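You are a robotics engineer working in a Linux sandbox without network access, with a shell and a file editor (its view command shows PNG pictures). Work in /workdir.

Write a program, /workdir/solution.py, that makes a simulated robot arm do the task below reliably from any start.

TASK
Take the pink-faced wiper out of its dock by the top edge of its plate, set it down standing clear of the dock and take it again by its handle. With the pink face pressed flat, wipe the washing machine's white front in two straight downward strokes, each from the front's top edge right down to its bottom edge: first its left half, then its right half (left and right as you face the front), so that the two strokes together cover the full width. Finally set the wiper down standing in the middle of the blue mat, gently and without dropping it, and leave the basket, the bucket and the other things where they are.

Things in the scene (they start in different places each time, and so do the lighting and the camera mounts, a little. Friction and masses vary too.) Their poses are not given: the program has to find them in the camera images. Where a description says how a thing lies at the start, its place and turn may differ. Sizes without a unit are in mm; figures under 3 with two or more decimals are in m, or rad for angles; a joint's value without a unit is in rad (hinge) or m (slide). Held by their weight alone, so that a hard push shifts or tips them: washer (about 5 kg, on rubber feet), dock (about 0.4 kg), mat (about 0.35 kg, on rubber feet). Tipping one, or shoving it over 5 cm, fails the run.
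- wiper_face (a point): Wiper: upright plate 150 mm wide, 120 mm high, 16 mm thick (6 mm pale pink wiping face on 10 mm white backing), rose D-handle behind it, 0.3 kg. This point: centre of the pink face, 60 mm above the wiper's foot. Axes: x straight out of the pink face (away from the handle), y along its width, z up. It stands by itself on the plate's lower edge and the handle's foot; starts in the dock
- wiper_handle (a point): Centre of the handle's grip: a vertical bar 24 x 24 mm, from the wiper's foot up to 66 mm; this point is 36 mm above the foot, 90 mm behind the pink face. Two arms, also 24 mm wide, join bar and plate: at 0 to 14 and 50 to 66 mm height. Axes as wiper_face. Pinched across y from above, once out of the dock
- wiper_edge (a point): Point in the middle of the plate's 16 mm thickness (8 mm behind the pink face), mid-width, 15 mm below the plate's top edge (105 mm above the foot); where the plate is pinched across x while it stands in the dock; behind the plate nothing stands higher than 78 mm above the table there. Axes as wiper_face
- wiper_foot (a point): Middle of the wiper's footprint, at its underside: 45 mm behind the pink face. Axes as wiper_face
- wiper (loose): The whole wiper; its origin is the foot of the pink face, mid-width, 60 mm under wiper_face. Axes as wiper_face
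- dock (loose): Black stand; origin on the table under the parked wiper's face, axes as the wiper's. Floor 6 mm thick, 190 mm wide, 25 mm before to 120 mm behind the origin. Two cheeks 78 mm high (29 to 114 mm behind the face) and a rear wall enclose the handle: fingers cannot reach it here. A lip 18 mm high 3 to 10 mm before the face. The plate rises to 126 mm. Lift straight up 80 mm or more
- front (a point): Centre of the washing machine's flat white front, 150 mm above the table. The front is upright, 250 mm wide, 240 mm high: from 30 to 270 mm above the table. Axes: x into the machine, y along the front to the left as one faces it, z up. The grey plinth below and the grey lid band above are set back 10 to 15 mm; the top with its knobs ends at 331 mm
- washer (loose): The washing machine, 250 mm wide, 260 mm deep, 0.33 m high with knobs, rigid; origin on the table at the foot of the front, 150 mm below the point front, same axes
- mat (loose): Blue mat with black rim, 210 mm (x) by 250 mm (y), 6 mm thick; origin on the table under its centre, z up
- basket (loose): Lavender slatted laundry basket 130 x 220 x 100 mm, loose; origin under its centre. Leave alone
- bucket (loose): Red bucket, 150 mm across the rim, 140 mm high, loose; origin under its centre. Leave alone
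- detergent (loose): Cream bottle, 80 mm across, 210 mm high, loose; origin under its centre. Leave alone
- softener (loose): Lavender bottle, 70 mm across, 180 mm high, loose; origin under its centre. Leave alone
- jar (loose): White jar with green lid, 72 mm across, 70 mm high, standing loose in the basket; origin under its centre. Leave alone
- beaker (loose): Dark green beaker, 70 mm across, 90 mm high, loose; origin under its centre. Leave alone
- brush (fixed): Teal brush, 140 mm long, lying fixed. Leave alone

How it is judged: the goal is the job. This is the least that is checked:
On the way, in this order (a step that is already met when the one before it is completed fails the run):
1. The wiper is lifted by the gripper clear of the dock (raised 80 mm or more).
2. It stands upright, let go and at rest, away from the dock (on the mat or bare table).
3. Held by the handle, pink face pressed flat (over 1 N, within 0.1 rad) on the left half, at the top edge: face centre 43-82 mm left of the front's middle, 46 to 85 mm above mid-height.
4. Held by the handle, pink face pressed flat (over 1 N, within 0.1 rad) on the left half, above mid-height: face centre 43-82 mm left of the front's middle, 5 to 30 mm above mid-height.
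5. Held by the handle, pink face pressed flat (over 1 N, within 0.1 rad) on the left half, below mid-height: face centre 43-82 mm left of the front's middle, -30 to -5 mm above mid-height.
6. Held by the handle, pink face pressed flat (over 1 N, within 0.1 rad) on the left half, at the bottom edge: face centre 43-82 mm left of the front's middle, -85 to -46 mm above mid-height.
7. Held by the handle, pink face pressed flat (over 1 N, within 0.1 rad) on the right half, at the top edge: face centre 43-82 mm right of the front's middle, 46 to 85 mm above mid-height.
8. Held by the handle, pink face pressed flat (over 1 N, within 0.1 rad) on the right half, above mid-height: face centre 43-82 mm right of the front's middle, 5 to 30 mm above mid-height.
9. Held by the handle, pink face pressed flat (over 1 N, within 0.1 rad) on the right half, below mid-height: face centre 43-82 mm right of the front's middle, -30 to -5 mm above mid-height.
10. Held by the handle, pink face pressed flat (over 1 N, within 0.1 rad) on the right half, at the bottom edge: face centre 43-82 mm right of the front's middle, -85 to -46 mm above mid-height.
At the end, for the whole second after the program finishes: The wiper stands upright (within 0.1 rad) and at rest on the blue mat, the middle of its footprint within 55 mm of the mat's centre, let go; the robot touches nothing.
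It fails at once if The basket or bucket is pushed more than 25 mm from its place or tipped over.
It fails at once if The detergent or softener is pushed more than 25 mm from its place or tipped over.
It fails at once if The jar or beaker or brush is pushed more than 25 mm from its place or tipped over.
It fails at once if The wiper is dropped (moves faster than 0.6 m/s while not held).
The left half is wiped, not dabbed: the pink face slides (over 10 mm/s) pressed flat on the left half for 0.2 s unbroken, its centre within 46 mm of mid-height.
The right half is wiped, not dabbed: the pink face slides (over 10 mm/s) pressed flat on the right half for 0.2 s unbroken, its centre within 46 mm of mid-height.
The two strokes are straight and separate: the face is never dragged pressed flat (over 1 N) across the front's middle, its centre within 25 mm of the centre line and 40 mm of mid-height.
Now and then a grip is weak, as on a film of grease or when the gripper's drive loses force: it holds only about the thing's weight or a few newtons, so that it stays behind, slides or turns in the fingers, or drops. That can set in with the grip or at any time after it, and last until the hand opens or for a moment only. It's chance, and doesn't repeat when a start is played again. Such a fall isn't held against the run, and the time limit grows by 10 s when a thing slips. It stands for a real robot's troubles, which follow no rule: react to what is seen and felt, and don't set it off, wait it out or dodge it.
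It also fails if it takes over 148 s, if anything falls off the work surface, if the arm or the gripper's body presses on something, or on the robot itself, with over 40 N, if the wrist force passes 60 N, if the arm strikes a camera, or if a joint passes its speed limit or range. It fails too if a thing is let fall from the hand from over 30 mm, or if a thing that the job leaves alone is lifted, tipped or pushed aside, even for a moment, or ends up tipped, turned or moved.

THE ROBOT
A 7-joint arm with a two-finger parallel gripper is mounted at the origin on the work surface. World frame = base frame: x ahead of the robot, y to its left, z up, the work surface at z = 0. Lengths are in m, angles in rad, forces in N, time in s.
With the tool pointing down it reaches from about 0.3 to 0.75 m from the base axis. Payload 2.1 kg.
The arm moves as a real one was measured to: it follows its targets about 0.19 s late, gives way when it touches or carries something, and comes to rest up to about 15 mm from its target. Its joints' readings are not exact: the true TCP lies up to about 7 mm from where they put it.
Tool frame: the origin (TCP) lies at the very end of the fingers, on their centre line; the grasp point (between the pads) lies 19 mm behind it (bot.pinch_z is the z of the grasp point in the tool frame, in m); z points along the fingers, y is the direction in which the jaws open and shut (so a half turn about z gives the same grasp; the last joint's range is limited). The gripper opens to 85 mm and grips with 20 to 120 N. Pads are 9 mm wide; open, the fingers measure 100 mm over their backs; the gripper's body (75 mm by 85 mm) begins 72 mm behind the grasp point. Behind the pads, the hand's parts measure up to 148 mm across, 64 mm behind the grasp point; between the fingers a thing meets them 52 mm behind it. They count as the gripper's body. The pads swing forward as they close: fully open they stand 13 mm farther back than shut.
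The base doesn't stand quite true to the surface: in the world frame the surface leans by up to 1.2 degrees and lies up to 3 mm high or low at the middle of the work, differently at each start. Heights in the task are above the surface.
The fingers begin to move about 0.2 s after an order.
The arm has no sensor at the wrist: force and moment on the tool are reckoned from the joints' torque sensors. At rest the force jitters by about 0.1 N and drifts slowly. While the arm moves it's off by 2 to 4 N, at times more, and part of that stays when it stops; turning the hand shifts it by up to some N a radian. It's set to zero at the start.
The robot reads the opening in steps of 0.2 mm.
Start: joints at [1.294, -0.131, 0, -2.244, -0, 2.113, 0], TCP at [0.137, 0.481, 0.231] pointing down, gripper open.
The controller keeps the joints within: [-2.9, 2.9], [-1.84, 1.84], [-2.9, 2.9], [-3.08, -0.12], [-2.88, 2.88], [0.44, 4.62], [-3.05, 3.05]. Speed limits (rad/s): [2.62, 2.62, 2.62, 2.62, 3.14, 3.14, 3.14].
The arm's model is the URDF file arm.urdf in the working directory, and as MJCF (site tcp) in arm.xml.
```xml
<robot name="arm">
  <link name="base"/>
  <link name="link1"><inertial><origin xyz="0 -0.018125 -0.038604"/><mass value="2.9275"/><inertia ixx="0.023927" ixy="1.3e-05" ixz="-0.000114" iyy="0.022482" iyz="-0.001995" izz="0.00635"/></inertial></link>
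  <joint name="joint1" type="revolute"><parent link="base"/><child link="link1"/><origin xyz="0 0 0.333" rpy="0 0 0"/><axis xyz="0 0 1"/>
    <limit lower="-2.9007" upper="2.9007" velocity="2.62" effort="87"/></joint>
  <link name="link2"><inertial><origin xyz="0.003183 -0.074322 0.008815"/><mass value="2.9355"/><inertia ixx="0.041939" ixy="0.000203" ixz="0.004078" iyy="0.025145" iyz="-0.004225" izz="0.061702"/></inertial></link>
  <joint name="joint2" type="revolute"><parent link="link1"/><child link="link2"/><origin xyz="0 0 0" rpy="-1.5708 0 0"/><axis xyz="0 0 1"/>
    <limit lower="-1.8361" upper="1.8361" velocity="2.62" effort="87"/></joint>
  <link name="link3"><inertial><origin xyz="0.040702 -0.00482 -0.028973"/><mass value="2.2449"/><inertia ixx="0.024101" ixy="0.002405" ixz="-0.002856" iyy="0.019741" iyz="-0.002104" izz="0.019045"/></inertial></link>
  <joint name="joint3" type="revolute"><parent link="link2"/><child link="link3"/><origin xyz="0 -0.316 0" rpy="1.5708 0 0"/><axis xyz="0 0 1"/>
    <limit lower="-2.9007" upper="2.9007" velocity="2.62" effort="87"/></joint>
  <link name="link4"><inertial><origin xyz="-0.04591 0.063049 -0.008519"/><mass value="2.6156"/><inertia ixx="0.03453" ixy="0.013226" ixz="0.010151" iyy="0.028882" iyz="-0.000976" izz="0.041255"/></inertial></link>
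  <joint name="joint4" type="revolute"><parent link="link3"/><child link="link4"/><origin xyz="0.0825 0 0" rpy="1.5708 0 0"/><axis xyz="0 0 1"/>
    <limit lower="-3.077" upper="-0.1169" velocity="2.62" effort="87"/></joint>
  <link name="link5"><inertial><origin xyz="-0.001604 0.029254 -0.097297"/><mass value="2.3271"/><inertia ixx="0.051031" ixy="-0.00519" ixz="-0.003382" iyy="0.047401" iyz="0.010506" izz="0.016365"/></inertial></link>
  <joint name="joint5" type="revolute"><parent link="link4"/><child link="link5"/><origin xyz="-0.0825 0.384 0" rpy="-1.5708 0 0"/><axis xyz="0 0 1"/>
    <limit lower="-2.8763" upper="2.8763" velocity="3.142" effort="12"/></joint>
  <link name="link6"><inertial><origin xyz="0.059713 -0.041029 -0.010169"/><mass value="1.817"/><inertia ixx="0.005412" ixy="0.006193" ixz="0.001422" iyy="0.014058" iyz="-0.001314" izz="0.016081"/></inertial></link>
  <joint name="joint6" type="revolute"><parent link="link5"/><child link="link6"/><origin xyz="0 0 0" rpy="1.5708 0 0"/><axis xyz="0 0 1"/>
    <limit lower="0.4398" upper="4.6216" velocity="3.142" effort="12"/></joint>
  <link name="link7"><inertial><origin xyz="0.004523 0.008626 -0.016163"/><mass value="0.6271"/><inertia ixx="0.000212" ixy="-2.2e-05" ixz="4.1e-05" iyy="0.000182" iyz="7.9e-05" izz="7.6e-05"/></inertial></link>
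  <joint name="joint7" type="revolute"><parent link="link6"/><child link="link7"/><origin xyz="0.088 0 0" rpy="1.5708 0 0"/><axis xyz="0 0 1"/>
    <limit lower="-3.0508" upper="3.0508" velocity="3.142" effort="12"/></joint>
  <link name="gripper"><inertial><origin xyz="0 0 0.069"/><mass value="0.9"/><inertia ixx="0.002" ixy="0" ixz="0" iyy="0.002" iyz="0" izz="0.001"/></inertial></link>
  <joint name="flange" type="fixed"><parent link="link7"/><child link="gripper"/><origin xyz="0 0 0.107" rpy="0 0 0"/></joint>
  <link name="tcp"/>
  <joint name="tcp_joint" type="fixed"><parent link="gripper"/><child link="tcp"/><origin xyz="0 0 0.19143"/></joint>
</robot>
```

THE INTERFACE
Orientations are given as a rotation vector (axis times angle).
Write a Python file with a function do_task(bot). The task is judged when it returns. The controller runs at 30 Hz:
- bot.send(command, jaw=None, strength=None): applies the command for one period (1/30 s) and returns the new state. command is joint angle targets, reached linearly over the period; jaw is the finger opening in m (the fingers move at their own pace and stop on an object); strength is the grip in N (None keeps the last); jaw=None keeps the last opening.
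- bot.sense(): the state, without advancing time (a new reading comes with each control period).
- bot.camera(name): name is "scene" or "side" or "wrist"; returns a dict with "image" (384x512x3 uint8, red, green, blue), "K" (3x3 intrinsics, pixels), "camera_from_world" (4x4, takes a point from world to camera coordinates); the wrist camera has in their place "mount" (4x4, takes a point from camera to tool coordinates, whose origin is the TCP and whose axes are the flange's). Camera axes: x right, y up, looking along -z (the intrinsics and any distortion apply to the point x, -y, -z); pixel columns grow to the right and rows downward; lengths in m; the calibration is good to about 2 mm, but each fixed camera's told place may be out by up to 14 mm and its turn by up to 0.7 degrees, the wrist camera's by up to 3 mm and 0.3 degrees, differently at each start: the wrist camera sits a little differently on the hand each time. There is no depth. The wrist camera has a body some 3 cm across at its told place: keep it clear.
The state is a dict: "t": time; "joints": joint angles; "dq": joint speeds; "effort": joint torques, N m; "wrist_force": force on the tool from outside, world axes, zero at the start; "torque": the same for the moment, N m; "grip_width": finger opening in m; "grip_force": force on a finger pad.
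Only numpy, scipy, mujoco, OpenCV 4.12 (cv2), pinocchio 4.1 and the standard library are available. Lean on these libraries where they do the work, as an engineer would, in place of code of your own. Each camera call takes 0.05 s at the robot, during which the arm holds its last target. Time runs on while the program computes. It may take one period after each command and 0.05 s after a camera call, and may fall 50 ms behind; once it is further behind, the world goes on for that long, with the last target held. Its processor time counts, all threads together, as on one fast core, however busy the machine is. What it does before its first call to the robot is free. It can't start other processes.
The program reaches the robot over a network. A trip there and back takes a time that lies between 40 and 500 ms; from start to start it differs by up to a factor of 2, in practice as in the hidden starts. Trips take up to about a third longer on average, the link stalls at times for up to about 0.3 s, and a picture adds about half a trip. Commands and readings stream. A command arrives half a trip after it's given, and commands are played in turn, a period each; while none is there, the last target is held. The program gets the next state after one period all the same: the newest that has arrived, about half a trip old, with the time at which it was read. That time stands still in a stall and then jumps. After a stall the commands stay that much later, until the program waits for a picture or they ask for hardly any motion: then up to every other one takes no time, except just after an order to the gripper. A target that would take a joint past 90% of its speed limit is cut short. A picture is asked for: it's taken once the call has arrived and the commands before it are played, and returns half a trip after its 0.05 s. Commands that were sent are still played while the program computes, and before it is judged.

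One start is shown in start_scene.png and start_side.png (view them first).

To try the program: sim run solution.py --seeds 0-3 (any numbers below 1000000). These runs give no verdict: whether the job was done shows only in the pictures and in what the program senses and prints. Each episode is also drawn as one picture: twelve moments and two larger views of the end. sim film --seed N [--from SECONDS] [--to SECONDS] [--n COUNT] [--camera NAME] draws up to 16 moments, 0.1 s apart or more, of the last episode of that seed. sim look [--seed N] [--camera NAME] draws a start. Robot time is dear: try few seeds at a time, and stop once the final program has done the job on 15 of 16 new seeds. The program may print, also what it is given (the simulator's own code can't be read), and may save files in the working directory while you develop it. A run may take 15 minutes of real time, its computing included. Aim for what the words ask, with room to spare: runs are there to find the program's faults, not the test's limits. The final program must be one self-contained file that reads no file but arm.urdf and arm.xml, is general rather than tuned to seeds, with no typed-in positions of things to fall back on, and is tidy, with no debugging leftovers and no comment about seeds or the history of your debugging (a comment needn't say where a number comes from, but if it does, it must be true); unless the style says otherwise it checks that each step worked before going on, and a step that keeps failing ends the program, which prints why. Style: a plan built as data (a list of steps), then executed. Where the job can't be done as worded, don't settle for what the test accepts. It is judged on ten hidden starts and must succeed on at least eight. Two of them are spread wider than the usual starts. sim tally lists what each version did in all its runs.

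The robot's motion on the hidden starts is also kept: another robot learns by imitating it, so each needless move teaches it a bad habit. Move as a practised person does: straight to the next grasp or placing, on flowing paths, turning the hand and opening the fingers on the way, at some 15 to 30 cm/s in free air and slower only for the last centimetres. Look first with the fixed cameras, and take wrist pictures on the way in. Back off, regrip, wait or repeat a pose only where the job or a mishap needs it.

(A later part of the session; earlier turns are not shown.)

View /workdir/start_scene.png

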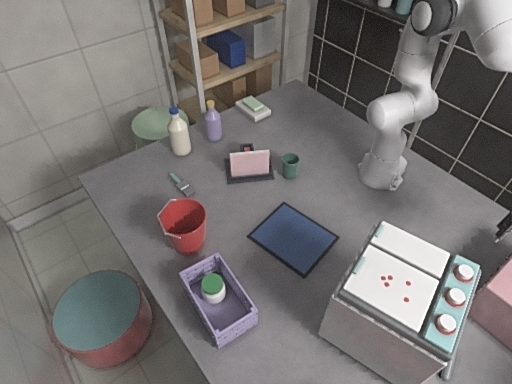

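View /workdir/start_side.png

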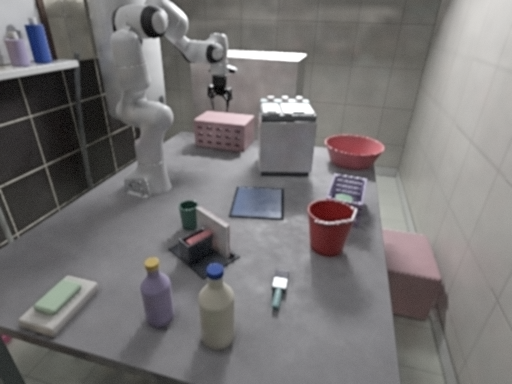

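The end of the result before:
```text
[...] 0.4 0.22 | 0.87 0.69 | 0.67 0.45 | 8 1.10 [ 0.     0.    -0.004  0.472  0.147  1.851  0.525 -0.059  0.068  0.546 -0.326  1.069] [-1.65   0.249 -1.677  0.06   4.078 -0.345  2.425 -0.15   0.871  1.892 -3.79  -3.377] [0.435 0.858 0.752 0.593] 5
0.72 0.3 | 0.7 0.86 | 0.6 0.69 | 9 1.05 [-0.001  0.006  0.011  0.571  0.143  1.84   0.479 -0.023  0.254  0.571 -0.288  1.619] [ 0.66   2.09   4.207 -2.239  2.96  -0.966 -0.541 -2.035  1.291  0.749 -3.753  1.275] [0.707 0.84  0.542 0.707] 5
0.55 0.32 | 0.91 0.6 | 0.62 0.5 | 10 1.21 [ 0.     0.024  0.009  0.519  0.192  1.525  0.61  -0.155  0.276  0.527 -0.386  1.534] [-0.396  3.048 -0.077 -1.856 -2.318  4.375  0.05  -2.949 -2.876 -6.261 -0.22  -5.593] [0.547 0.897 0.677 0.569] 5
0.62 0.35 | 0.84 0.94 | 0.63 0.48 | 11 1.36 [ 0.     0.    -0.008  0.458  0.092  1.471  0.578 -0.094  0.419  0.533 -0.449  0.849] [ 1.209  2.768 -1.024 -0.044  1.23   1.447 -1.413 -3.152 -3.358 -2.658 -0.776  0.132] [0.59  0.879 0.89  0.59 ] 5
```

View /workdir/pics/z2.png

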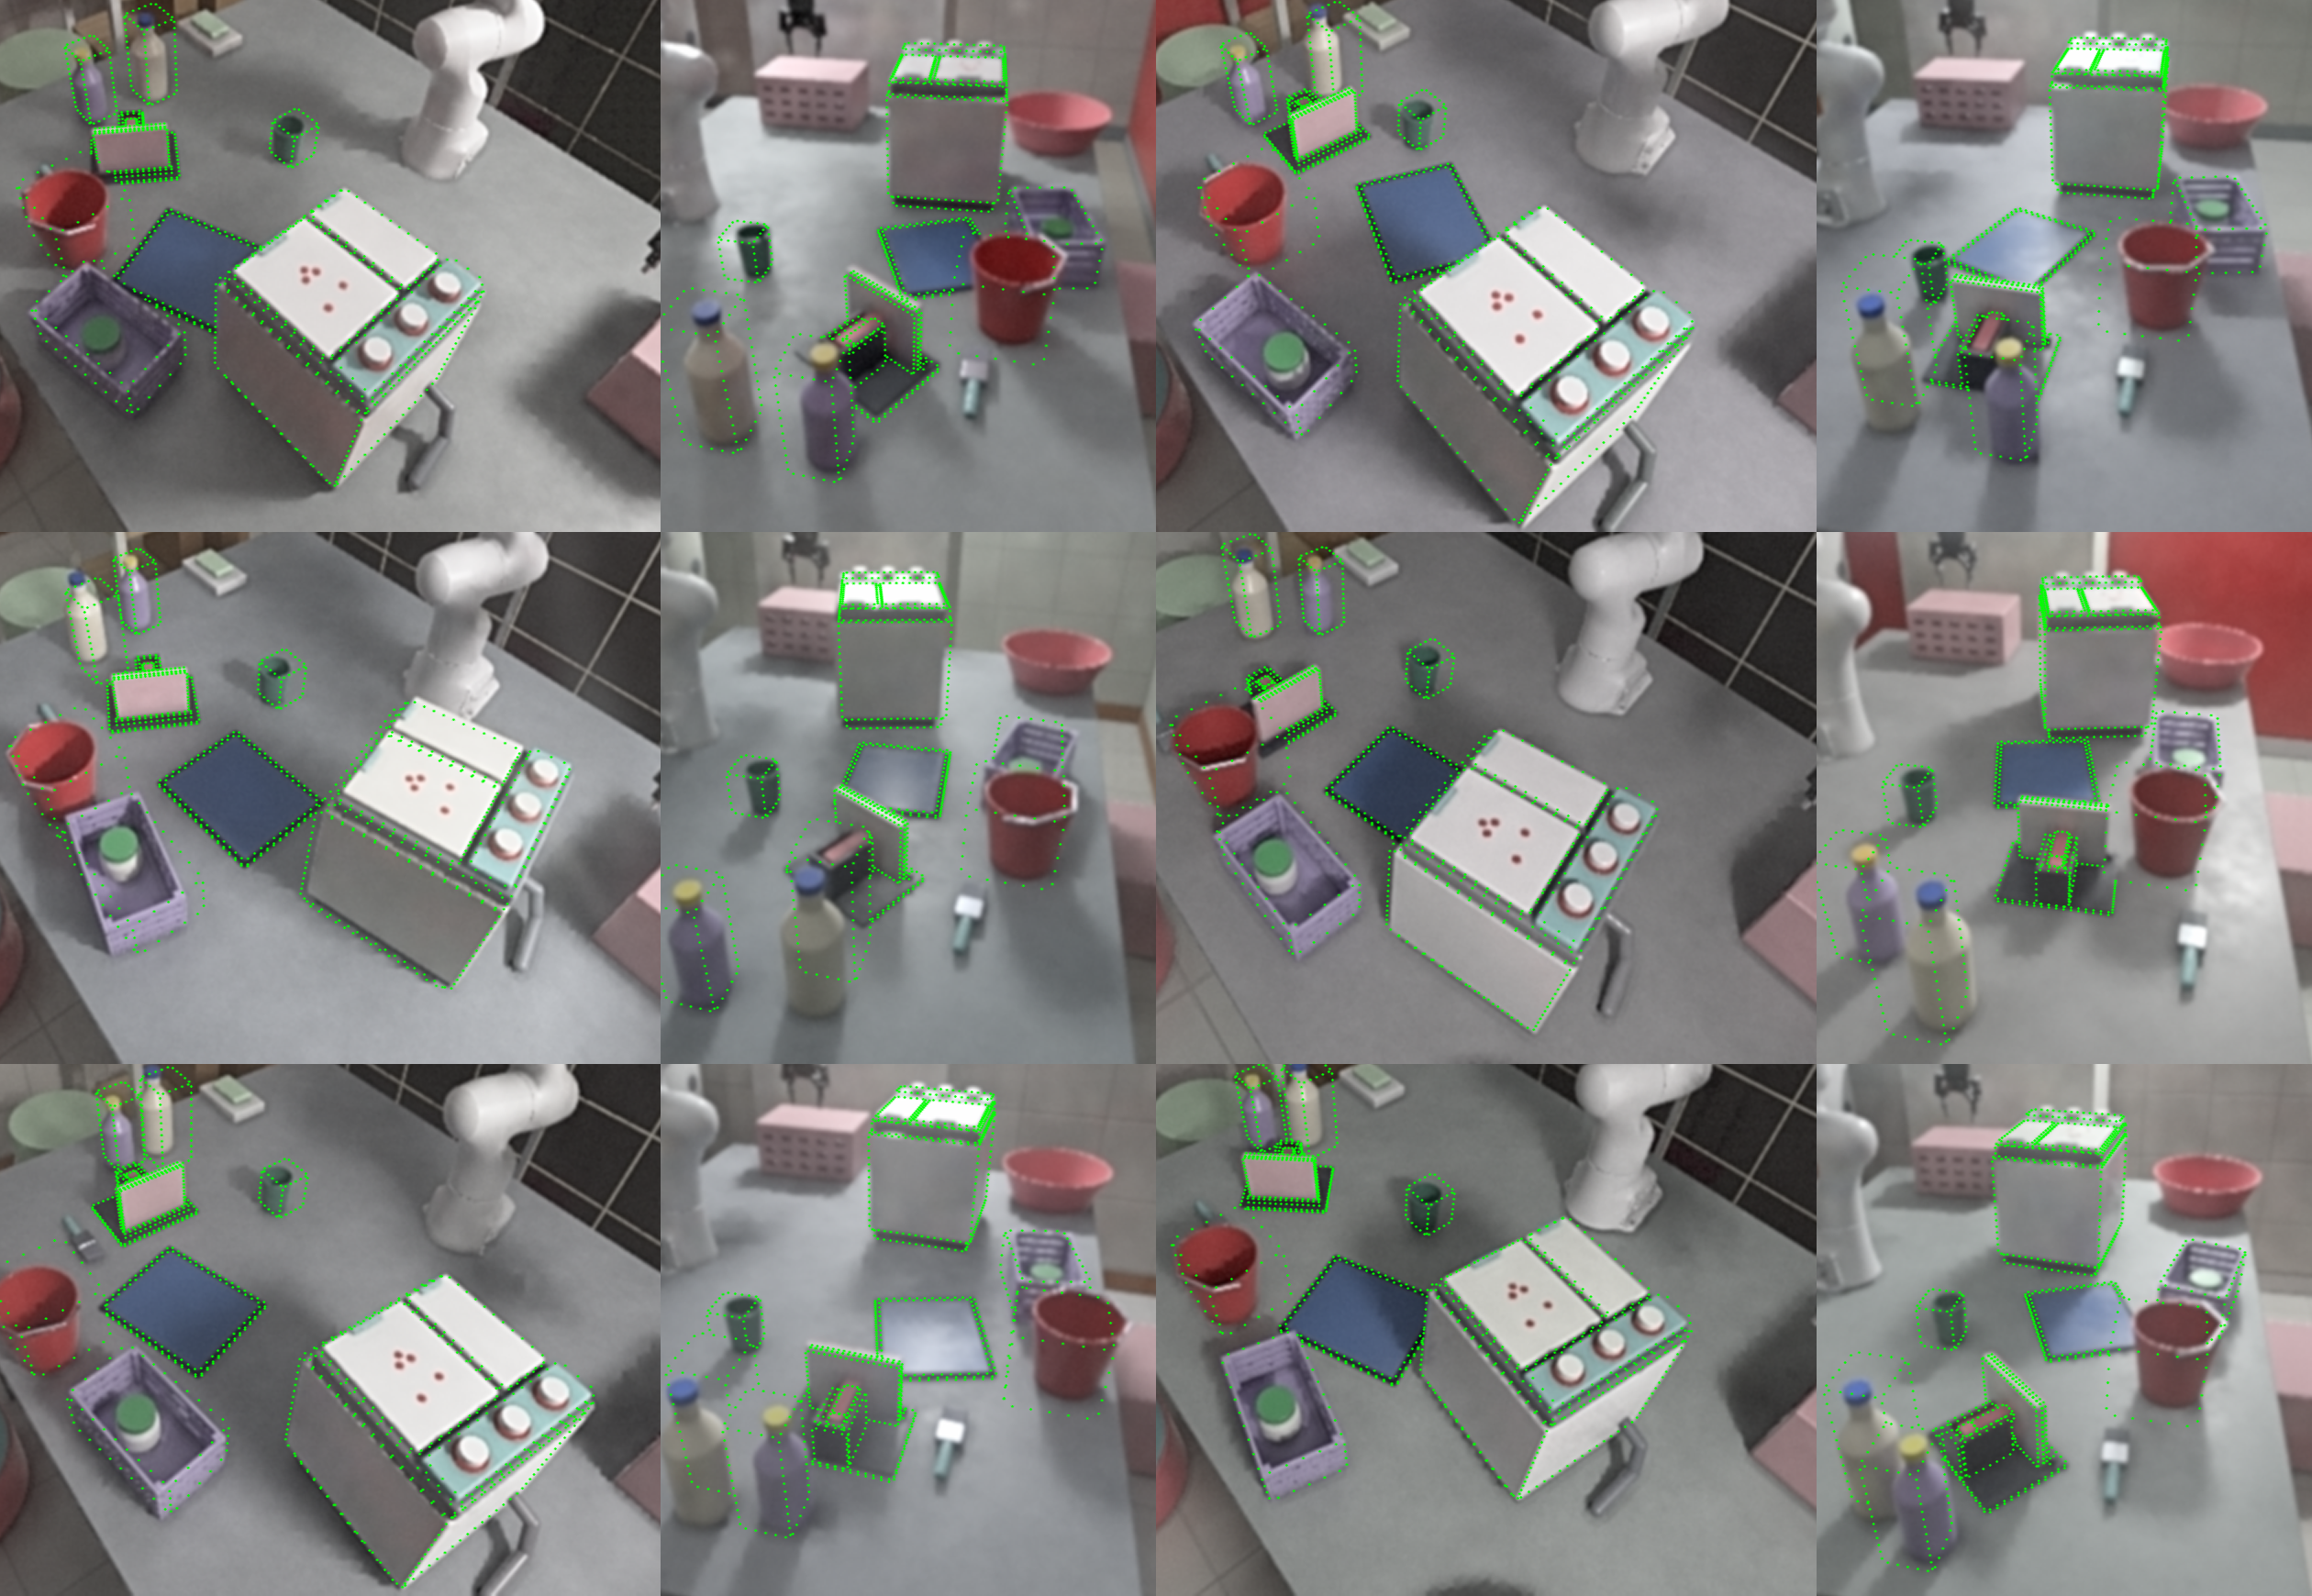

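```bash
cd /workdir; cat > dev/p1_vision.py <<'E'
# ---------------------------------------------------------------- models

TABLE, BLACK, GREY, WHITE, PINK, ROSE, RED, BLUE, TEAL, GREEN, LILAC, CREAM, HAND = range(13)
# Paints of rank 0 and 1 look darker than any higher rank in every light.
RANK = np.array([{BLACK: 0, GREY: 1, BLUE: 2}.get(paint, 3) for paint in range(HAND + 1)])
# Ranges of redness, blueness and brightness relative to the picture's median.
COLOURS = {PINK: ((.04, .135), (-.018, .045), (.5, 9)),
           ROSE: ((.11, .42), (-.04, .07), (.3, 9)),
           RED: ((.18, 2), (-.15, .15), (0, 9)),
           BLUE: ((-.25, -.025), (.04, .3), (.25, 9)),
           TEAL: ((-.2, -.03), (-.03, .03), (.95, 9)),
           GREEN: ((-.7, -.06), (-.09, -.005), (.15, 1.05)),
           LILAC: ((.012, .2), (.055, .3), (.3, 9)),
           CREAM: ((-.005, .09), (-.16, -.03), (.9, 9))}


def thinned(samples, count):
    """Up to count (x, y, z, paint) samples of each paint that can be told by its colour."""
    samples = np.random.default_rng(0).permutation(samples)
    return np.vstack([samples[samples[:, 3] == paint][:count] for paint in COLOURS])


class Body:
    """Painted boxes (paint, x0, x1, y0, y1, z0, z1 in mm), sampled on edges, faces and around."""

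    def __init__(self, boxes, step=12):
        boxes = np.array(boxes, float)
        self.paint = boxes[:, 0].astype(int)
        self.lo, self.hi = boxes[:, 1::2] / 1000, boxes[:, 2::2] / 1000
        edges, skin, halo = [], [], []
        for paint, lo, hi in zip(self.paint, self.lo, self.hi):
            counts = np.maximum(1, np.round(1000 * (hi - lo) / step))
            ticks = [a + (np.arange(n) + 0.5) / n * (b - a) for a, b, n in zip(lo, hi, counts)]
            ends, beyond = list(zip(lo, hi)), list(zip(lo - 0.012, hi + 0.012))
            for k, axis in enumerate(np.eye(3)):
                def grid(on_axis, off_axis):
                    return itertools.product(*off_axis[:k], on_axis[k], *off_axis[k + 1:])
                if counts[k] > 1:
                    edges += [(*p, *axis) for p in grid(ticks, ends)]
                skin += [(*p, paint) for p in grid(ends, ticks)]
                halo += [(*p, paint) for p in grid(ticks, beyond)]
        self.edge, self.tangent = np.hsplit(np.array(edges), 2)
        self.skin, self.halo = thinned(skin, 130), thinned(halo, 60)
        self.corners = np.array([p for lo, hi in zip(self.lo, self.hi)
                                 for p in itertools.product(*zip(lo, hi))])

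    def distance(self, points):
        """Distance from points in the body's frame to the body (0 inside)."""
        p = points[:, None]
        return norm(np.maximum(np.maximum(self.lo - p, p - self.hi), 0)).min(1)


class Vessel(Body):
    """An upright round thing; its painted part is seen as a slimmer square column."""

    def __init__(self, paint, width, height, painted):
        r = 0.36 * width
        super().__init__([(paint, -r, r, -r, r, 0, painted)], step=width / 6)
        self.radius, self.height = width / 2000, height / 1000

    def distance(self, points):
        return np.hypot(np.maximum(norm(points[:, :2]) - self.radius, 0),
                        np.maximum(points[:, 2] - self.height, 0))


WIPER = Body([(PINK, -6, 0, -75, 75, 0, 120), (WHITE, -16, -6, -75, 75, 0, 120),
              (ROSE, -102, -78, -12, 12, 0, 66), (ROSE, -78, -16, -12, 12, 0, 14),
              (ROSE, -78, -16, -12, 12, 50, 66)], step=9)
DOCK = Body([(BLACK, -120, 25, -95, 95, 0, 6), (BLACK, 3, 10, -85, 85, 6, 18),
             (BLACK, -114, -29, 18, 26, 6, 78), (BLACK, -114, -29, -26, -18, 6, 78),
             (BLACK, -120, -112, -26, 26, 6, 78)], step=16)
WASHER = Body([(WHITE, 0, 260, -125, 125, 30, 270), (GREY, 10, 250, -115, 115, 0, 30),
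               (GREY, 15, 260, -122, 122, 270, 296), (WHITE, 20, 192, 38, 116, 296, 304),
               (WHITE, 20, 192, -116, 28, 296, 304), (TEAL, 203, 257, -118, 118, 296, 314)],
              step=20)
MAT = Body([(BLACK, -105, 105, -125, 125, 0, 5.8), (BLUE, -97, 97, -117, 117, 1, 6)], step=18)
BASKET = Body([(LILAC, -65, 65, -110, 110, 0, 100)], step=25)
CLUTTER = [BASKET, Vessel(RED, 150, 145, 140), Vessel(GREEN, 70, 90, 90),
           Vessel(LILAC, 70, 180, 135), Vessel(CREAM, 80, 210, 160)]

DOCK_SEAT = pose([0, 0, 0.006])
MAT_TOP = 0.006
FOOT = np.array([-0.045, 0, 0])
FACE = np.array([0, 0, 0.060])
WIPER_MIDDLE = np.array([-0.030, 0, 0.050])


def hand_outline(opening):
    """What the fingers and knuckles hide, in the tool frame."""
    w = 500 * opening
    return Body([(HAND, -10, 10, w - 3, w + 18, -60, 3 - w / 4),
                 (HAND, -10, 10, -w - 18, 3 - w, -60, 3 - w / 4),
                 (HAND, -21, 21, -w - 45, w + 45, -110, -44 - w / 4)], step=60)


# ---------------------------------------------------------------- vision

class Failure(Exception):
    """A step did not work."""


def between(value, lo, hi, soft):
    return np.clip(np.minimum(value - lo, hi - value) / soft + 0.5, 0, 1)


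class View:
    """One picture. Its camera frame has x right, y down and z ahead."""

    def __init__(self, shot, tool=None):
        mount = inverse(shot["camera_from_world"]) if tool is None else tool @ shot["mount"]
        self.pose = np.asarray(mount) @ np.diag([1.0, -1, -1, 1])
        self.tool = tool
        self.focal, self.centre = np.diag(shot["K"])[:2], np.asarray(shot["K"])[:2, 2]
        self.rgb = cv2.GaussianBlur(shot["image"].astype(np.float32), (0, 0), 0.7)
        self.size = np.array(self.rgb.shape[1::-1])
        R, G, B = cv2.split(self.rgb + 4)
        self.red, self.blue = (R - G) / (R + G), (B - G) / (B + G)
        grey = (R + G + B) / 3
        self.light = grey / np.median(grey[40:300:4, 100:400:4])
        self.tones = cv2.merge([grey, 1.2 * (R - G), 1.2 * (B - G)])
        self.maps = {}

    def likeness(self, paint):
        """How much each pixel looks like a paint, from 0 to 1."""
        if paint not in self.maps:
            red, blue, light = COLOURS[paint]
            self.maps[paint] = (between(self.red, *red, .02) * between(self.blue, *blue, .02)
                                * between(self.light, *light, .2))
        return self.maps[paint]

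    def project(self, points):
        return points[..., :2] / np.maximum(points[..., 2:], 1e-3) * self.focal + self.centre

    def rays(self, pixels):
        return np.column_stack([(pixels - self.centre) / self.focal, np.ones(len(pixels))])

    def contains(self, pixels, margin):
        return ((pixels > margin) & (pixels < self.size - 1 - margin)).all(-1)


def sample(image, pixels):
    """Bilinear lookup at a 2-D array of pixels; zero outside the image."""
    return cv2.remap(image, pixels.astype(np.float32), None, cv2.INTER_LINEAR)


def cast(rays, placed):
    """Depth, paint and face number of what rays first meet among bodies in the camera frame."""
    n = len(rays)
    depth, paint, face = np.full(n, 9.0), np.full(n, TABLE), np.zeros(n, int)
    for body, T in placed.items():
        origin = -T[:3, 3] @ T[:3, :3]
        slope = 1 / (T[:3, :3].T @ rays.T + 1e-12)[:, None]
        a, b = (body.lo - origin).T[..., None] * slope, (body.hi - origin).T[..., None] * slope
        enters = np.minimum(a, b)
        near = enters.max(0)
        near[(near >= np.maximum(a, b).min(0)) | (near < 0)] = 9
        hit = np.flatnonzero(near.min(0) < depth)
        if len(hit):
            box = near[:, hit].argmin(0)
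            depth[hit], paint[hit] = near[box, hit], body.paint[box]
            face[hit] = enters[:, box, hit].argmax(0)
    return depth, paint, face


def colour_search(cameras, body, starts, half, steps=2):
    """For each start pose, the score (up to 1) and pose of its best level shift, best first.

    A pose scores where the body covers its own paints and leaves none of them around it.
    cameras are (view, camera pose) pairs."""
    ticks = spread(half, half / steps)
    shifts = np.array([(x, y, 0) for x in ticks for y in ticks])
    samples = np.vstack([body.skin, body.halo])
    on_body, paints = np.arange(len(samples)) < len(body.skin), samples[:, 3].astype(int)
    results = []
    for start in starts:
        total, weight = np.zeros(len(shifts)), 0.0
        for view, camera in cameras:
            T = inverse(camera) @ start
            local = apply(T, samples[:, :3])
            pixels = view.project(local)
            depth, met, _ = cast(view.rays(pixels), {body: T})
            seen = np.where(on_body, depth > local[:, 2] - 0.0007, met == TABLE)
            seen &= view.contains(pixels, 2) & (local[:, 2] > 0.03)
            moved = (shifts @ camera[:3, :3])[:, None]
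            for paint in set(paints[seen & on_body].tolist()):
                mine = seen & (paints == paint)
                inside = on_body[mine]
                n = np.count_nonzero(inside)
                value = sample(view.likeness(paint), view.project(moved + local[mine]))
                total += n ** 0.5 * (value @ np.where(inside, 1 / n, -1 / max(len(inside) - n, 1)))
                weight += n ** 0.5
        total /= max(weight, 6)
        k = np.argmax(total - 0.2 * norm(shifts))
        results.append((total[k], nudged(start, shifts[k])))
    return sorted(results, key=lambda result: -result[0])


def patches(view, camera, paint, height):
    """Middles of the largest patches of a paint around the arm, taken to lie at a height."""
    mask = cv2.morphologyEx((view.likeness(paint) > 0.5).astype(np.uint8), cv2.MORPH_OPEN,
                            np.ones((3, 3), np.uint8))
    _, _, stats, middles = cv2.connectedComponentsWithStats(mask)
    area = stats[1:, cv2.CC_STAT_AREA]
    rays = view.rays(middles[1:]) @ camera[:3, :3].T
    points = camera[:3, 3] + rays * ((height - camera[2, 3]) / rays[:, 2:])
    near = (area >= 25) & (rays[:, 2] < 0) & (norm(points[:, :2]) < 0.98) & (points[:, 0] > 0.15)
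    near &= area > 0.06 * area[near].max(initial=0)
    return list(points[near][np.argsort(-area[near])][:4])


def around_patches(cameras, paint, anchor, period):
    """Upright poses, at all headings, that put the anchor point on a patch of the paint."""
    spots = patches(*cameras[0], paint, anchor[2]) or patches(*cameras[1], paint, anchor[2])
    return [pose(spot, a * Z) @ pose(-np.array(anchor))
            for spot in spots for a in np.arange(0, period - 0.01, np.pi / 9)]


class Edges:
    """A body's visible edge samples in a view, and the image's edge strength across each."""

    def __init__(self, view, body, placed, reach):
        T = placed[body]
        local = apply(T, body.edge)
        pixels = view.project(local)
        seen = view.contains(pixels, min(reach, 4) + 2) & (local[:, 2] > 0.03)
        seen[seen] = cast(view.rays(pixels[seen]), placed)[0] > local[seen, 2] - 0.0007
        points, pixels = body.edge[seen], pixels[seen]
        along = view.project(apply(T, points + 0.001 * body.tangent[seen])) - pixels
        along /= norm(along)[:, None] + 1e-9
        across = along[:, ::-1] * [1, -1]
        _, paint, face = (a.reshape(2, -1) for a in cast(
            view.rays(np.vstack([pixels - across, pixels + across])), placed))
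        rank = RANK[paint]
        crease = (rank[0] > 2) & (face[0] != face[1])
        real = ((paint[0] != paint[1]) | crease) & (paint != HAND).all(0)
        self.view, self.body, self.reach = view, body, reach
        self.points, self.pixels, self.across = points[real], pixels[real], across[real]
        offsets = spread(reach + 1, 0.5)
        self.offsets = offsets[1:-1]
        self.strength = np.zeros((0, len(self.offsets)))
        if real.any():
            line = self.pixels[:, None] + offsets[:, None] * self.across[:, None]
            profile = sum(sample(view.tones, line + s * along[real, None]) for s in (-1, 1)) / 2
            slope = profile[:, 2:] - profile[:, :-2]
            sign = (np.sign(rank[1] - rank[0]) * (rank.min(0) < 2))[real]
            self.strength = (norm(slope) * (slope[..., 0] * sign[:, None] >= 0)
                             * view.contains(line[:, 1:-1], 2))

    def moved(self, T):
        """How far across their edges the samples move if the body is at T."""
        return ((self.view.project(apply(T, self.points)) - self.pixels) * self.across).sum(1)

    def votes(self, moves):
        """Support from the image for each row of moves."""
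        k = np.clip(np.rint(2 * moves).astype(int) + len(self.offsets) // 2, 0, len(self.offsets) - 1)
        support = self.strength / (self.strength + 12)
        support[:, [0, -1]] = 0
        return support[np.arange(len(support)), k].sum(1)

    def nearest(self):
        """Offset of the image edge paired with each sample, and whether there is one."""
        left, mid, right = self.strength[:, :-2], self.strength[:, 1:-1], self.strength[:, 2:]
        offsets = self.offsets[1:-1]
        peaks = ((mid >= left) & (mid > right) & (mid > 2.5)) * np.sqrt(mid)
        peaks = peaks * np.exp(-0.5 * (offsets / self.reach) ** 2)
        at = np.arange(len(peaks)), peaks.argmax(1)
        fine = 0.25 * (right - left)[at] / np.maximum((2 * mid - left - right)[at], 1e-6)
        return np.where(peaks[at] > 0, offsets[at[1]] + fine, 0), peaks[at] > 0


def seen_from(camera, things):
    world = inverse(camera)
    return {body: world @ T for body, T in things.items()}


def edge_vote(view, camera, parts, T, moves, others):
    """The pose, among T moved by each twist (in T's own axes), that the edges like best."""
    def placed(twist):
        moved = T @ pose(twist[:3], twist[3:])
        return seen_from(camera, {**others, **{body: moved @ P for body, P in parts.items()}})

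    depth = max((inverse(camera) @ T)[2, 3], 0.12)
    reach = min(40, np.ceil((norm(moves[:, :3]) + 0.1 * norm(moves[:, 3:])).max()
                            * view.focal[0] / depth) + 1)
    probes = [placed(1e-4 * e) for e in np.eye(6)]
    total = 0
    for body in parts:
        edges = Edges(view, body, placed(np.zeros(6)), reach)
        total = total + edges.votes(moves @ [edges.moved(p[body]) / 1e-4 for p in probes])
    best = moves[np.argmax(total)]
    return T @ pose(best[:3], best[3:])


def twists(*axes):
    """All twists on a grid; each of the six axes is (half range, step) or 0."""
    return np.array(list(itertools.product(*[spread(*a) if a else [0.0] for a in axes])))


def edge_fit(sight, targets, mean, information, reaches, hint=None):
    """Robust Gauss-Newton fit of parameters to the edges of the target bodies.

    sight(x) lists (view, {body: pose in the camera frame}); mean and information are the
    prior; hint, listed likewise, tells where to look for the edges at first.
    Returns x, its information and, per body, the share of its edges that agree."""
    x = mean.copy()
    for reach in reaches:
        edges = [(i, Edges(view, body, placed, reach))
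                 for i, (view, placed) in enumerate(hint or sight(x))
                 for body in targets if body in placed]
        offset, found = (np.concatenate(a) for a in zip(*[e.nearest() for _, e in edges]))

        def misses(x):
            seen = sight(x)
            return np.concatenate([e.moved(seen[i][1][e.body]) for i, e in edges]) - offset

        miss = misses(x)
        if reach == reaches[0]:
            active = range(len(x))
        J = np.zeros((len(miss), len(x)))
        for k in active:
            J[:, k] = (misses(x + 1e-5 * np.eye(len(x))[k]) - miss) / 1e-5
        active = np.flatnonzero(J.any(0))
        step = np.zeros(len(x))
        for scale in (20 if hint else reach, reach, reach / 2, reach / 3):
            weight = 0.4 * found / (1 + ((miss + J @ step) / max(scale, 0.8)) ** 2) ** 2
            total = information + J.T @ (weight[:, None] * J)
            step = np.linalg.solve(total, information @ (mean - x) - J.T @ (weight * miss))
        x, hint = x + step, None
    agree = found & (np.abs(miss + J @ step) < 0.9)
    owner = np.array([e.body for _, e in edges for _ in e.points], object)
    return x, total, {body: agree[owner == body].sum() / max((owner == body).sum(), 20)
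                      for body in targets}


def rigid_fit(view, camera, parts, T, sigma, reaches, others):
    """Edge fit of parts (bodies posed in T's frame); sigma is the prior in T's own axes.

    Returns the share of edges that agree and the pose."""
    def sight(x):
        moved = T @ pose(x[:3], x[3:])
        return [(view, seen_from(camera, {**others, **{b: moved @ P for b, P in parts.items()}}))]

    x, _, quality = edge_fit(sight, parts, np.zeros(6), np.diag(np.power(sigma, -2.0)), reaches)
    return np.mean(list(quality.values())), T @ pose(x[:3], x[3:])


LEVEL_MOVES = twists((0.032, 0.004), (0.032, 0.004), 0, 0, 0, (0.12, 0.03))


def best_match(cameras, parts, starts, rivals, others=None):
    """Colour search from the starts; the edges decide among the best distinct results.

    parts are bodies posed in a level frame; the first leads the colour search.
    Returns the share of edges that agree and that frame's pose as each camera has it."""
    body, seat = next(iter(parts.items()))
    kept = []
    for score, T in colour_search(cameras, body, [T @ seat for T in starts], 0.03):
        gaps = [difference(T, other) for _, other in kept]
        if all(norm(gap[:3]) > 0.1 or norm(gap[3:]) > 0.7 for gap in gaps):
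            kept.append((score, T))
    best = (0, 0, None)
    for _, T in [result for result in kept[:rivals] if result[0] > 0.7 * kept[0][0]]:
        middle = body.skin[:, :3].mean(0)
        turned = [nudged(T @ pose(middle), turn=a * Z) @ pose(-middle) for a in (0, -0.13, 0.13)]
        score, T = colour_search(cameras, body, turned, 0.015)[0]
        T, fits = T @ inverse(seat), []
        for view, camera in cameras:
            T = edge_vote(view, camera, parts, T, LEVEL_MOVES, others or {})
            fits.append(rigid_fit(view, camera, parts, T, np.repeat([0.01, 0.02], 3), (2.5,),
                                  others or {}))
        quality = np.mean([quality for quality, _ in fits])
        if quality + 0.5 * score > best[0]:
            best = (quality + 0.5 * score, quality, [T for _, T in fits])
    return best[1:]


class World:
    """The table's lean, the things on it and the cameras' errors, filtered over pictures.

    Poses come out as the arm's readings put them at the latest wrist picture."""

    SLOT = {WASHER: 3, MAT: 6, DOCK: 9, "scene": 12, "side": 18, "wrist": 24}
    WRIST_ERROR = np.repeat([0.002, 0.003], 3)

    def __init__(self, views):
        self.x = np.zeros(30)
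        cameras = [(view, view.pose) for view in views.values()]
        hints = [{} for _ in views]
        for body, parts, paint, anchor, period in (
                (WASHER, {}, TEAL, [0.230, 0, 0.314], 2 * np.pi),
                (MAT, {}, BLUE, [0, 0, MAT_TOP], np.pi),
                (DOCK, {WIPER: DOCK_SEAT}, PINK, [0, 0, 0.070], 2 * np.pi)):
            parts = {**parts, body: np.eye(4)}
            quality, poses = best_match(cameras, parts, around_patches(cameras, paint, anchor, period),
                                        3, hints[0])
            print(round(quality,2),end=' | ')
            if quality < 0.25:
                raise Failure("the washer, the mat and the docked wiper are not all in sight")
            self.x[self.SLOT[body]:][:3] = *poses[0][:2, 3], heading(poses[0])
            for hint, T in zip(hints, poses):
                hint.update({part: T @ P for part, P in parts.items()})
        sigma = np.r_[0.002, 0.012, 0.012, np.tile([0.03, 0.03, 0.15], 3),
                      np.full(12, 0.006), self.WRIST_ERROR]
        self.information = np.diag(sigma ** -2.0)
        self.update(views, (2.5, 2), docked=True,
                    hint=[(view, seen_from(view.pose, h)) for view, h in zip(views.values(), hints)])
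        self.clutter = self.find_clutter(views)

    def find_clutter(self, views):
        cameras = [(view, self.camera(name, view, self.x)) for name, view in views.items()]
        clutter = {}
        for body in CLUTTER:
            period = np.pi if body is BASKET else 0.1
            starts = around_patches(cameras, body.paint[0], body.hi[0] * Z / 2, period)
            for score, T in colour_search(cameras, body, starts, 0.03)[:1]:
                if score > 0.1:
                    clutter[body] = colour_search(cameras, body, [T], 0.015, 3)[0][1]
        return clutter

    @staticmethod
    def surface(x):
        return pose([0.5, 0, x[0]], [x[1], x[2], 0]) @ pose([-0.5, 0, 0])

    def camera(self, name, view, x):
        error = x[self.SLOT[name]:][:6]
        return nudged(view.pose, error[:3], error[3:])

    def things(self, x):
        surface = self.surface(x)
        slots = {body: x[self.SLOT[body]:] for body in (WASHER, MAT, DOCK)}
        return {body: surface @ pose([s[0], s[1], 0], s[2] * Z) for body, s in slots.items()}

    def update(self, views, reaches, docked=False, hiding=None, hint=None):
        """Fold in pictures. hiding: bodies, in the camera frame, that cover part of them."""
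        def sight(x):
            things = self.things(x)
            if docked:
                things[WIPER] = things[DOCK] @ DOCK_SEAT
            return [(view, {**seen_from(self.camera(name, view, x), things), **(hiding or {})})
                    for name, view in views.items()]

        targets = [WASHER, MAT, DOCK, WIPER] if docked else [WASHER, MAT]
        self.x, self.information, self.quality = edge_fit(
            sight, targets, self.x, self.information, reaches, hint)
E
python3 - <<'E'
s=open('/workdir/dev/t1.py').read()
s=s.replace("P=P[unhidden(view,P,placed)]","P=P[P[:,2]>.03]; P=P[cast(view.rays(view.project(P)),placed)[0]>P[:,2]-.0007]; P=P[view.contains(view.project(P),0)]")
open('/workdir/dev/t1.py','w').write(s)
s=open('/workdir/dev/p0_head.py').read()
s=s.replace("return np.linalg.norm(v, axis=-1)","return np.sqrt(np.einsum(\"...i,...i\", v, v))")
open('/workdir/dev/p0_head.py','w').write(s)
E
OPENBLAS_NUM_THREADS=1 python3 dev/t1.py;  OPENBLAS_NUM_THREADS=1 python3 -m cProfile -s cumtime dev/t1.py | grep -A32 ncalls
```

View /workdir/pics/z2.png

```text
0.68 | 0.83 | 0.72 | 0 1.14 [-0.001  0.002  0.015  0.625  0.219  1.927  0.588 -0.119  2.827  0.427 -0.299  1.1  ] [ 1.358  0.503  8.095 -4.788  4.044 -1.076 -0.37   0.581  0.457  1.61  -4.582  1.888] [0.686 0.812 0.852 0.675] 5
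0.62 | 0.93 | 0.62 | 1 0.89 [ 0.001  0.017 -0.     0.416  0.151  1.459  0.521 -0.029  2.925  0.408 -0.378  1.421] [ 1.672  0.474 -4.056 -0.691 -0.839  0.535 -2.096 -0.444 -1.39  -3.071 -1.821  2.482] [0.592 0.934 0.703 0.646] 5
0.63 | 0.88 | 0.68 | 2 0.59 [-0.     0.02  -0.013  0.397  0.26   1.505  0.434 -0.04   2.923  0.606 -0.262  0.781] [ 5.814 -0.907  4.69  -5.996 -0.256  4.519 -6.63   2.224 -3.288 -4.269  3.67   5.649] [0.605 0.898 0.628 0.683] 5
0.66 | 0.87 | 0.77 | 3 1.19 [-0.001  0.007 -0.008  0.521  0.152  1.748  0.574 -0.054  0.564  0.438 -0.274  0.866] [ 2.069  2.691  2.913 -1.77   1.273 -0.472 -2.02  -2.725  3.889  3.722  2.408  3.087] [0.7   0.869 0.784 0.7  ] 5
0.63 | 0.85 | 0.58 | 4 0.79 [ 0.    -0.002  0.011  0.618  0.139  1.502  0.604 -0.13   2.676  0.391 -0.277  0.889] [ 2.016 -0.29  -0.23   2.569 -2.888  2.367 -2.742  0.062 -0.355 -2.714 -0.089  1.658] [0.586 0.873 0.905 0.621] 5
0.4 | 0.93 | 0.76 | 5 1.02 [-0.    -0.001  0.002  0.458  0.725 -1.552  0.484  0.046  0.398  0.565 -0.408  0.759] [-2.175  1.932  1.503 -0.04  -0.507 -3.384  2.706 -2.289 -1.497 -1.643  0.821 -1.099] [0.323 0.775 0.783 0.62 ] 5
0.66 | 0.82 | 0.65 | 6 1.05 [ 0.     0.003 -0.004  0.58   0.103  1.641  0.602 -0.074  0.431  0.559 -0.355  1.034] [ 0.952  4.194  0.623 -0.724  2.737 -6.033 -0.186 -4.784 -3.066 -2.626 -3.024  5.698] [0.629 0.772 0.695 0.705] 5
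0.6 | 0.84 | 0.67 | 7 1.02 [ 0.     0.012 -0.016  0.565  0.142  1.566  0.425 -0.1    2.768  0.459 -0.38   1.523] [ 1.814  1.305  2.315 -1.219 -0.372  6.358 -2.404 -0.484 -3.058 -5.436  4.612 -3.428] [0.614 0.796 0.701 0.621] 5
0.53 | 0.81 | 0.6 | 8 0.72 [-0.    -0.004 -0.005  0.453  0.15   1.807  0.523 -0.059  0.069  0.545 -0.326  1.07 ] [-1.261  0.71  -0.123  0.238  5.01  -0.949  1.704 -0.666  1.469  2.66  -3.492 -1.699] [0.583 0.825 0.714 0.585] 5
0.66 | 0.82 | 0.63 | 9 0.66 [-0.001  0.006  0.012  0.571  0.144  1.84   0.48  -0.022  0.254  0.572 -0.286  1.605] [ 0.806  2.797  3.931 -1.858  2.579 -0.958 -0.163 -2.406  1.65   1.191 -3.962  0.807] [0.722 0.828 0.565 0.685] 5
0.54 | 0.87 | 0.66 | 10 0.70 [ 0.     0.013  0.005  0.511  0.185  1.522  0.606 -0.156  0.279  0.524 -0.384  1.532] [ 1.749  1.232  1.994 -0.39   2.442  2.425 -1.733 -0.871 -3.866 -7.326 -4.154 -0.071] [0.587 0.84  0.669 0.667] 5
0.64 | 0.89 | 0.69 | 11 0.86 [ 0.001 -0.002 -0.007  0.459  0.09   1.471  0.58  -0.095  0.419  0.535 -0.449  0.847] [ 1.306  2.403 -1.027 -0.116  0.898  2.857 -1.708 -2.721 -4.127 -2.996 -0.843 -0.925] [0.594 0.855 0.789 0.673] 5
   ncalls  tottime  percall  cumtime  percall filename:lineno(function)
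    401/1    0.029    0.000   17.338   17.338 {built-in method builtins.exec}
        1    0.007    0.007   17.338   17.338 t1.py:1(<module>)
       12    0.005    0.000   14.184    1.182 <string>:456(__init__)
       36    0.054    0.001   11.541    0.321 <string>:421(best_match)
      246    1.156    0.005    4.251    0.017 <string>:236(colour_search)
    11223    1.096    0.000    3.736    0.000 <string>:50(difference)
       59    0.007    0.000    2.942    0.050 __init__.py:1(<module>)
      180    0.215    0.001    2.799    0.016 <string>:347(edge_vote)
      192    0.182    0.001    2.566    0.013 <string>:370(edge_fit)
     5446    1.500    0.000    2.228    0.000 <string>:217(cast)
      676    0.403    0.001    2.215    0.003 <string>:292(__init__)
       12    0.001    0.000    1.386    0.115 <string>:504(update)
    11223    0.694    0.000    1.336    0.000 numeric.py:2373(isclose)
      242    0.972    0.004    1.300    0.005 <string>:324(votes)
      180    0.012    0.000    1.219    0.007 <string>:406(rigid_fit)
    505/4    0.006    0.000    1.127    0.282 <frozen importlib._bootstrap>:1349(_find_and_load)
    504/4    0.004    0.000    1.127    0.282 <frozen importlib._bootstrap>:1304(_find_and_load_unlocked)
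    484/5    0.004    0.000    1.125    0.225 <frozen importlib._bootstrap>:911(_load_unlocked)
    386/5    0.002    0.000    1.125    0.225 <frozen importlib._bootstrap_external>:1017(exec_module)
   1202/8    0.004    0.000    1.124    0.141 <frozen importlib._bootstrap>:480(_call_with_frames_removed)
    19604    1.017    0.000    1.017    0.000 <string>:202(project)
       12    0.003    0.000    1.001    0.083 <string>:480(find_clutter)
       24    0.276    0.012    0.957    0.040 t1.py:4(draw)
     1932    0.037    0.000    0.935    0.000 <string>:383(misses)
    92838    0.919    0.000    0.919    0.000 {method 'reduce' of 'numpy.ufunc' objects}
   369/75    0.002    0.000    0.911    0.012 <frozen importlib._bootstrap>:1398(_handle_fromlist)
   471/37    0.001    0.000    0.892    0.024 {built-in method builtins.__import__}
        2    0.724    0.362    0.724    0.362 {imwrite}
        2    0.000    0.000    0.678    0.339 _support_alternative_backends.py:1(<module>)
    44892    0.198    0.000    0.624    0.000 fromnumeric.py:89(_wrapreduction_any_all)
     8522    0.066    0.000    0.559    0.000 <string>:320(moved)
    33669    0.081    0.000    0.555    0.000 fromnumeric.py:2589(all)
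```

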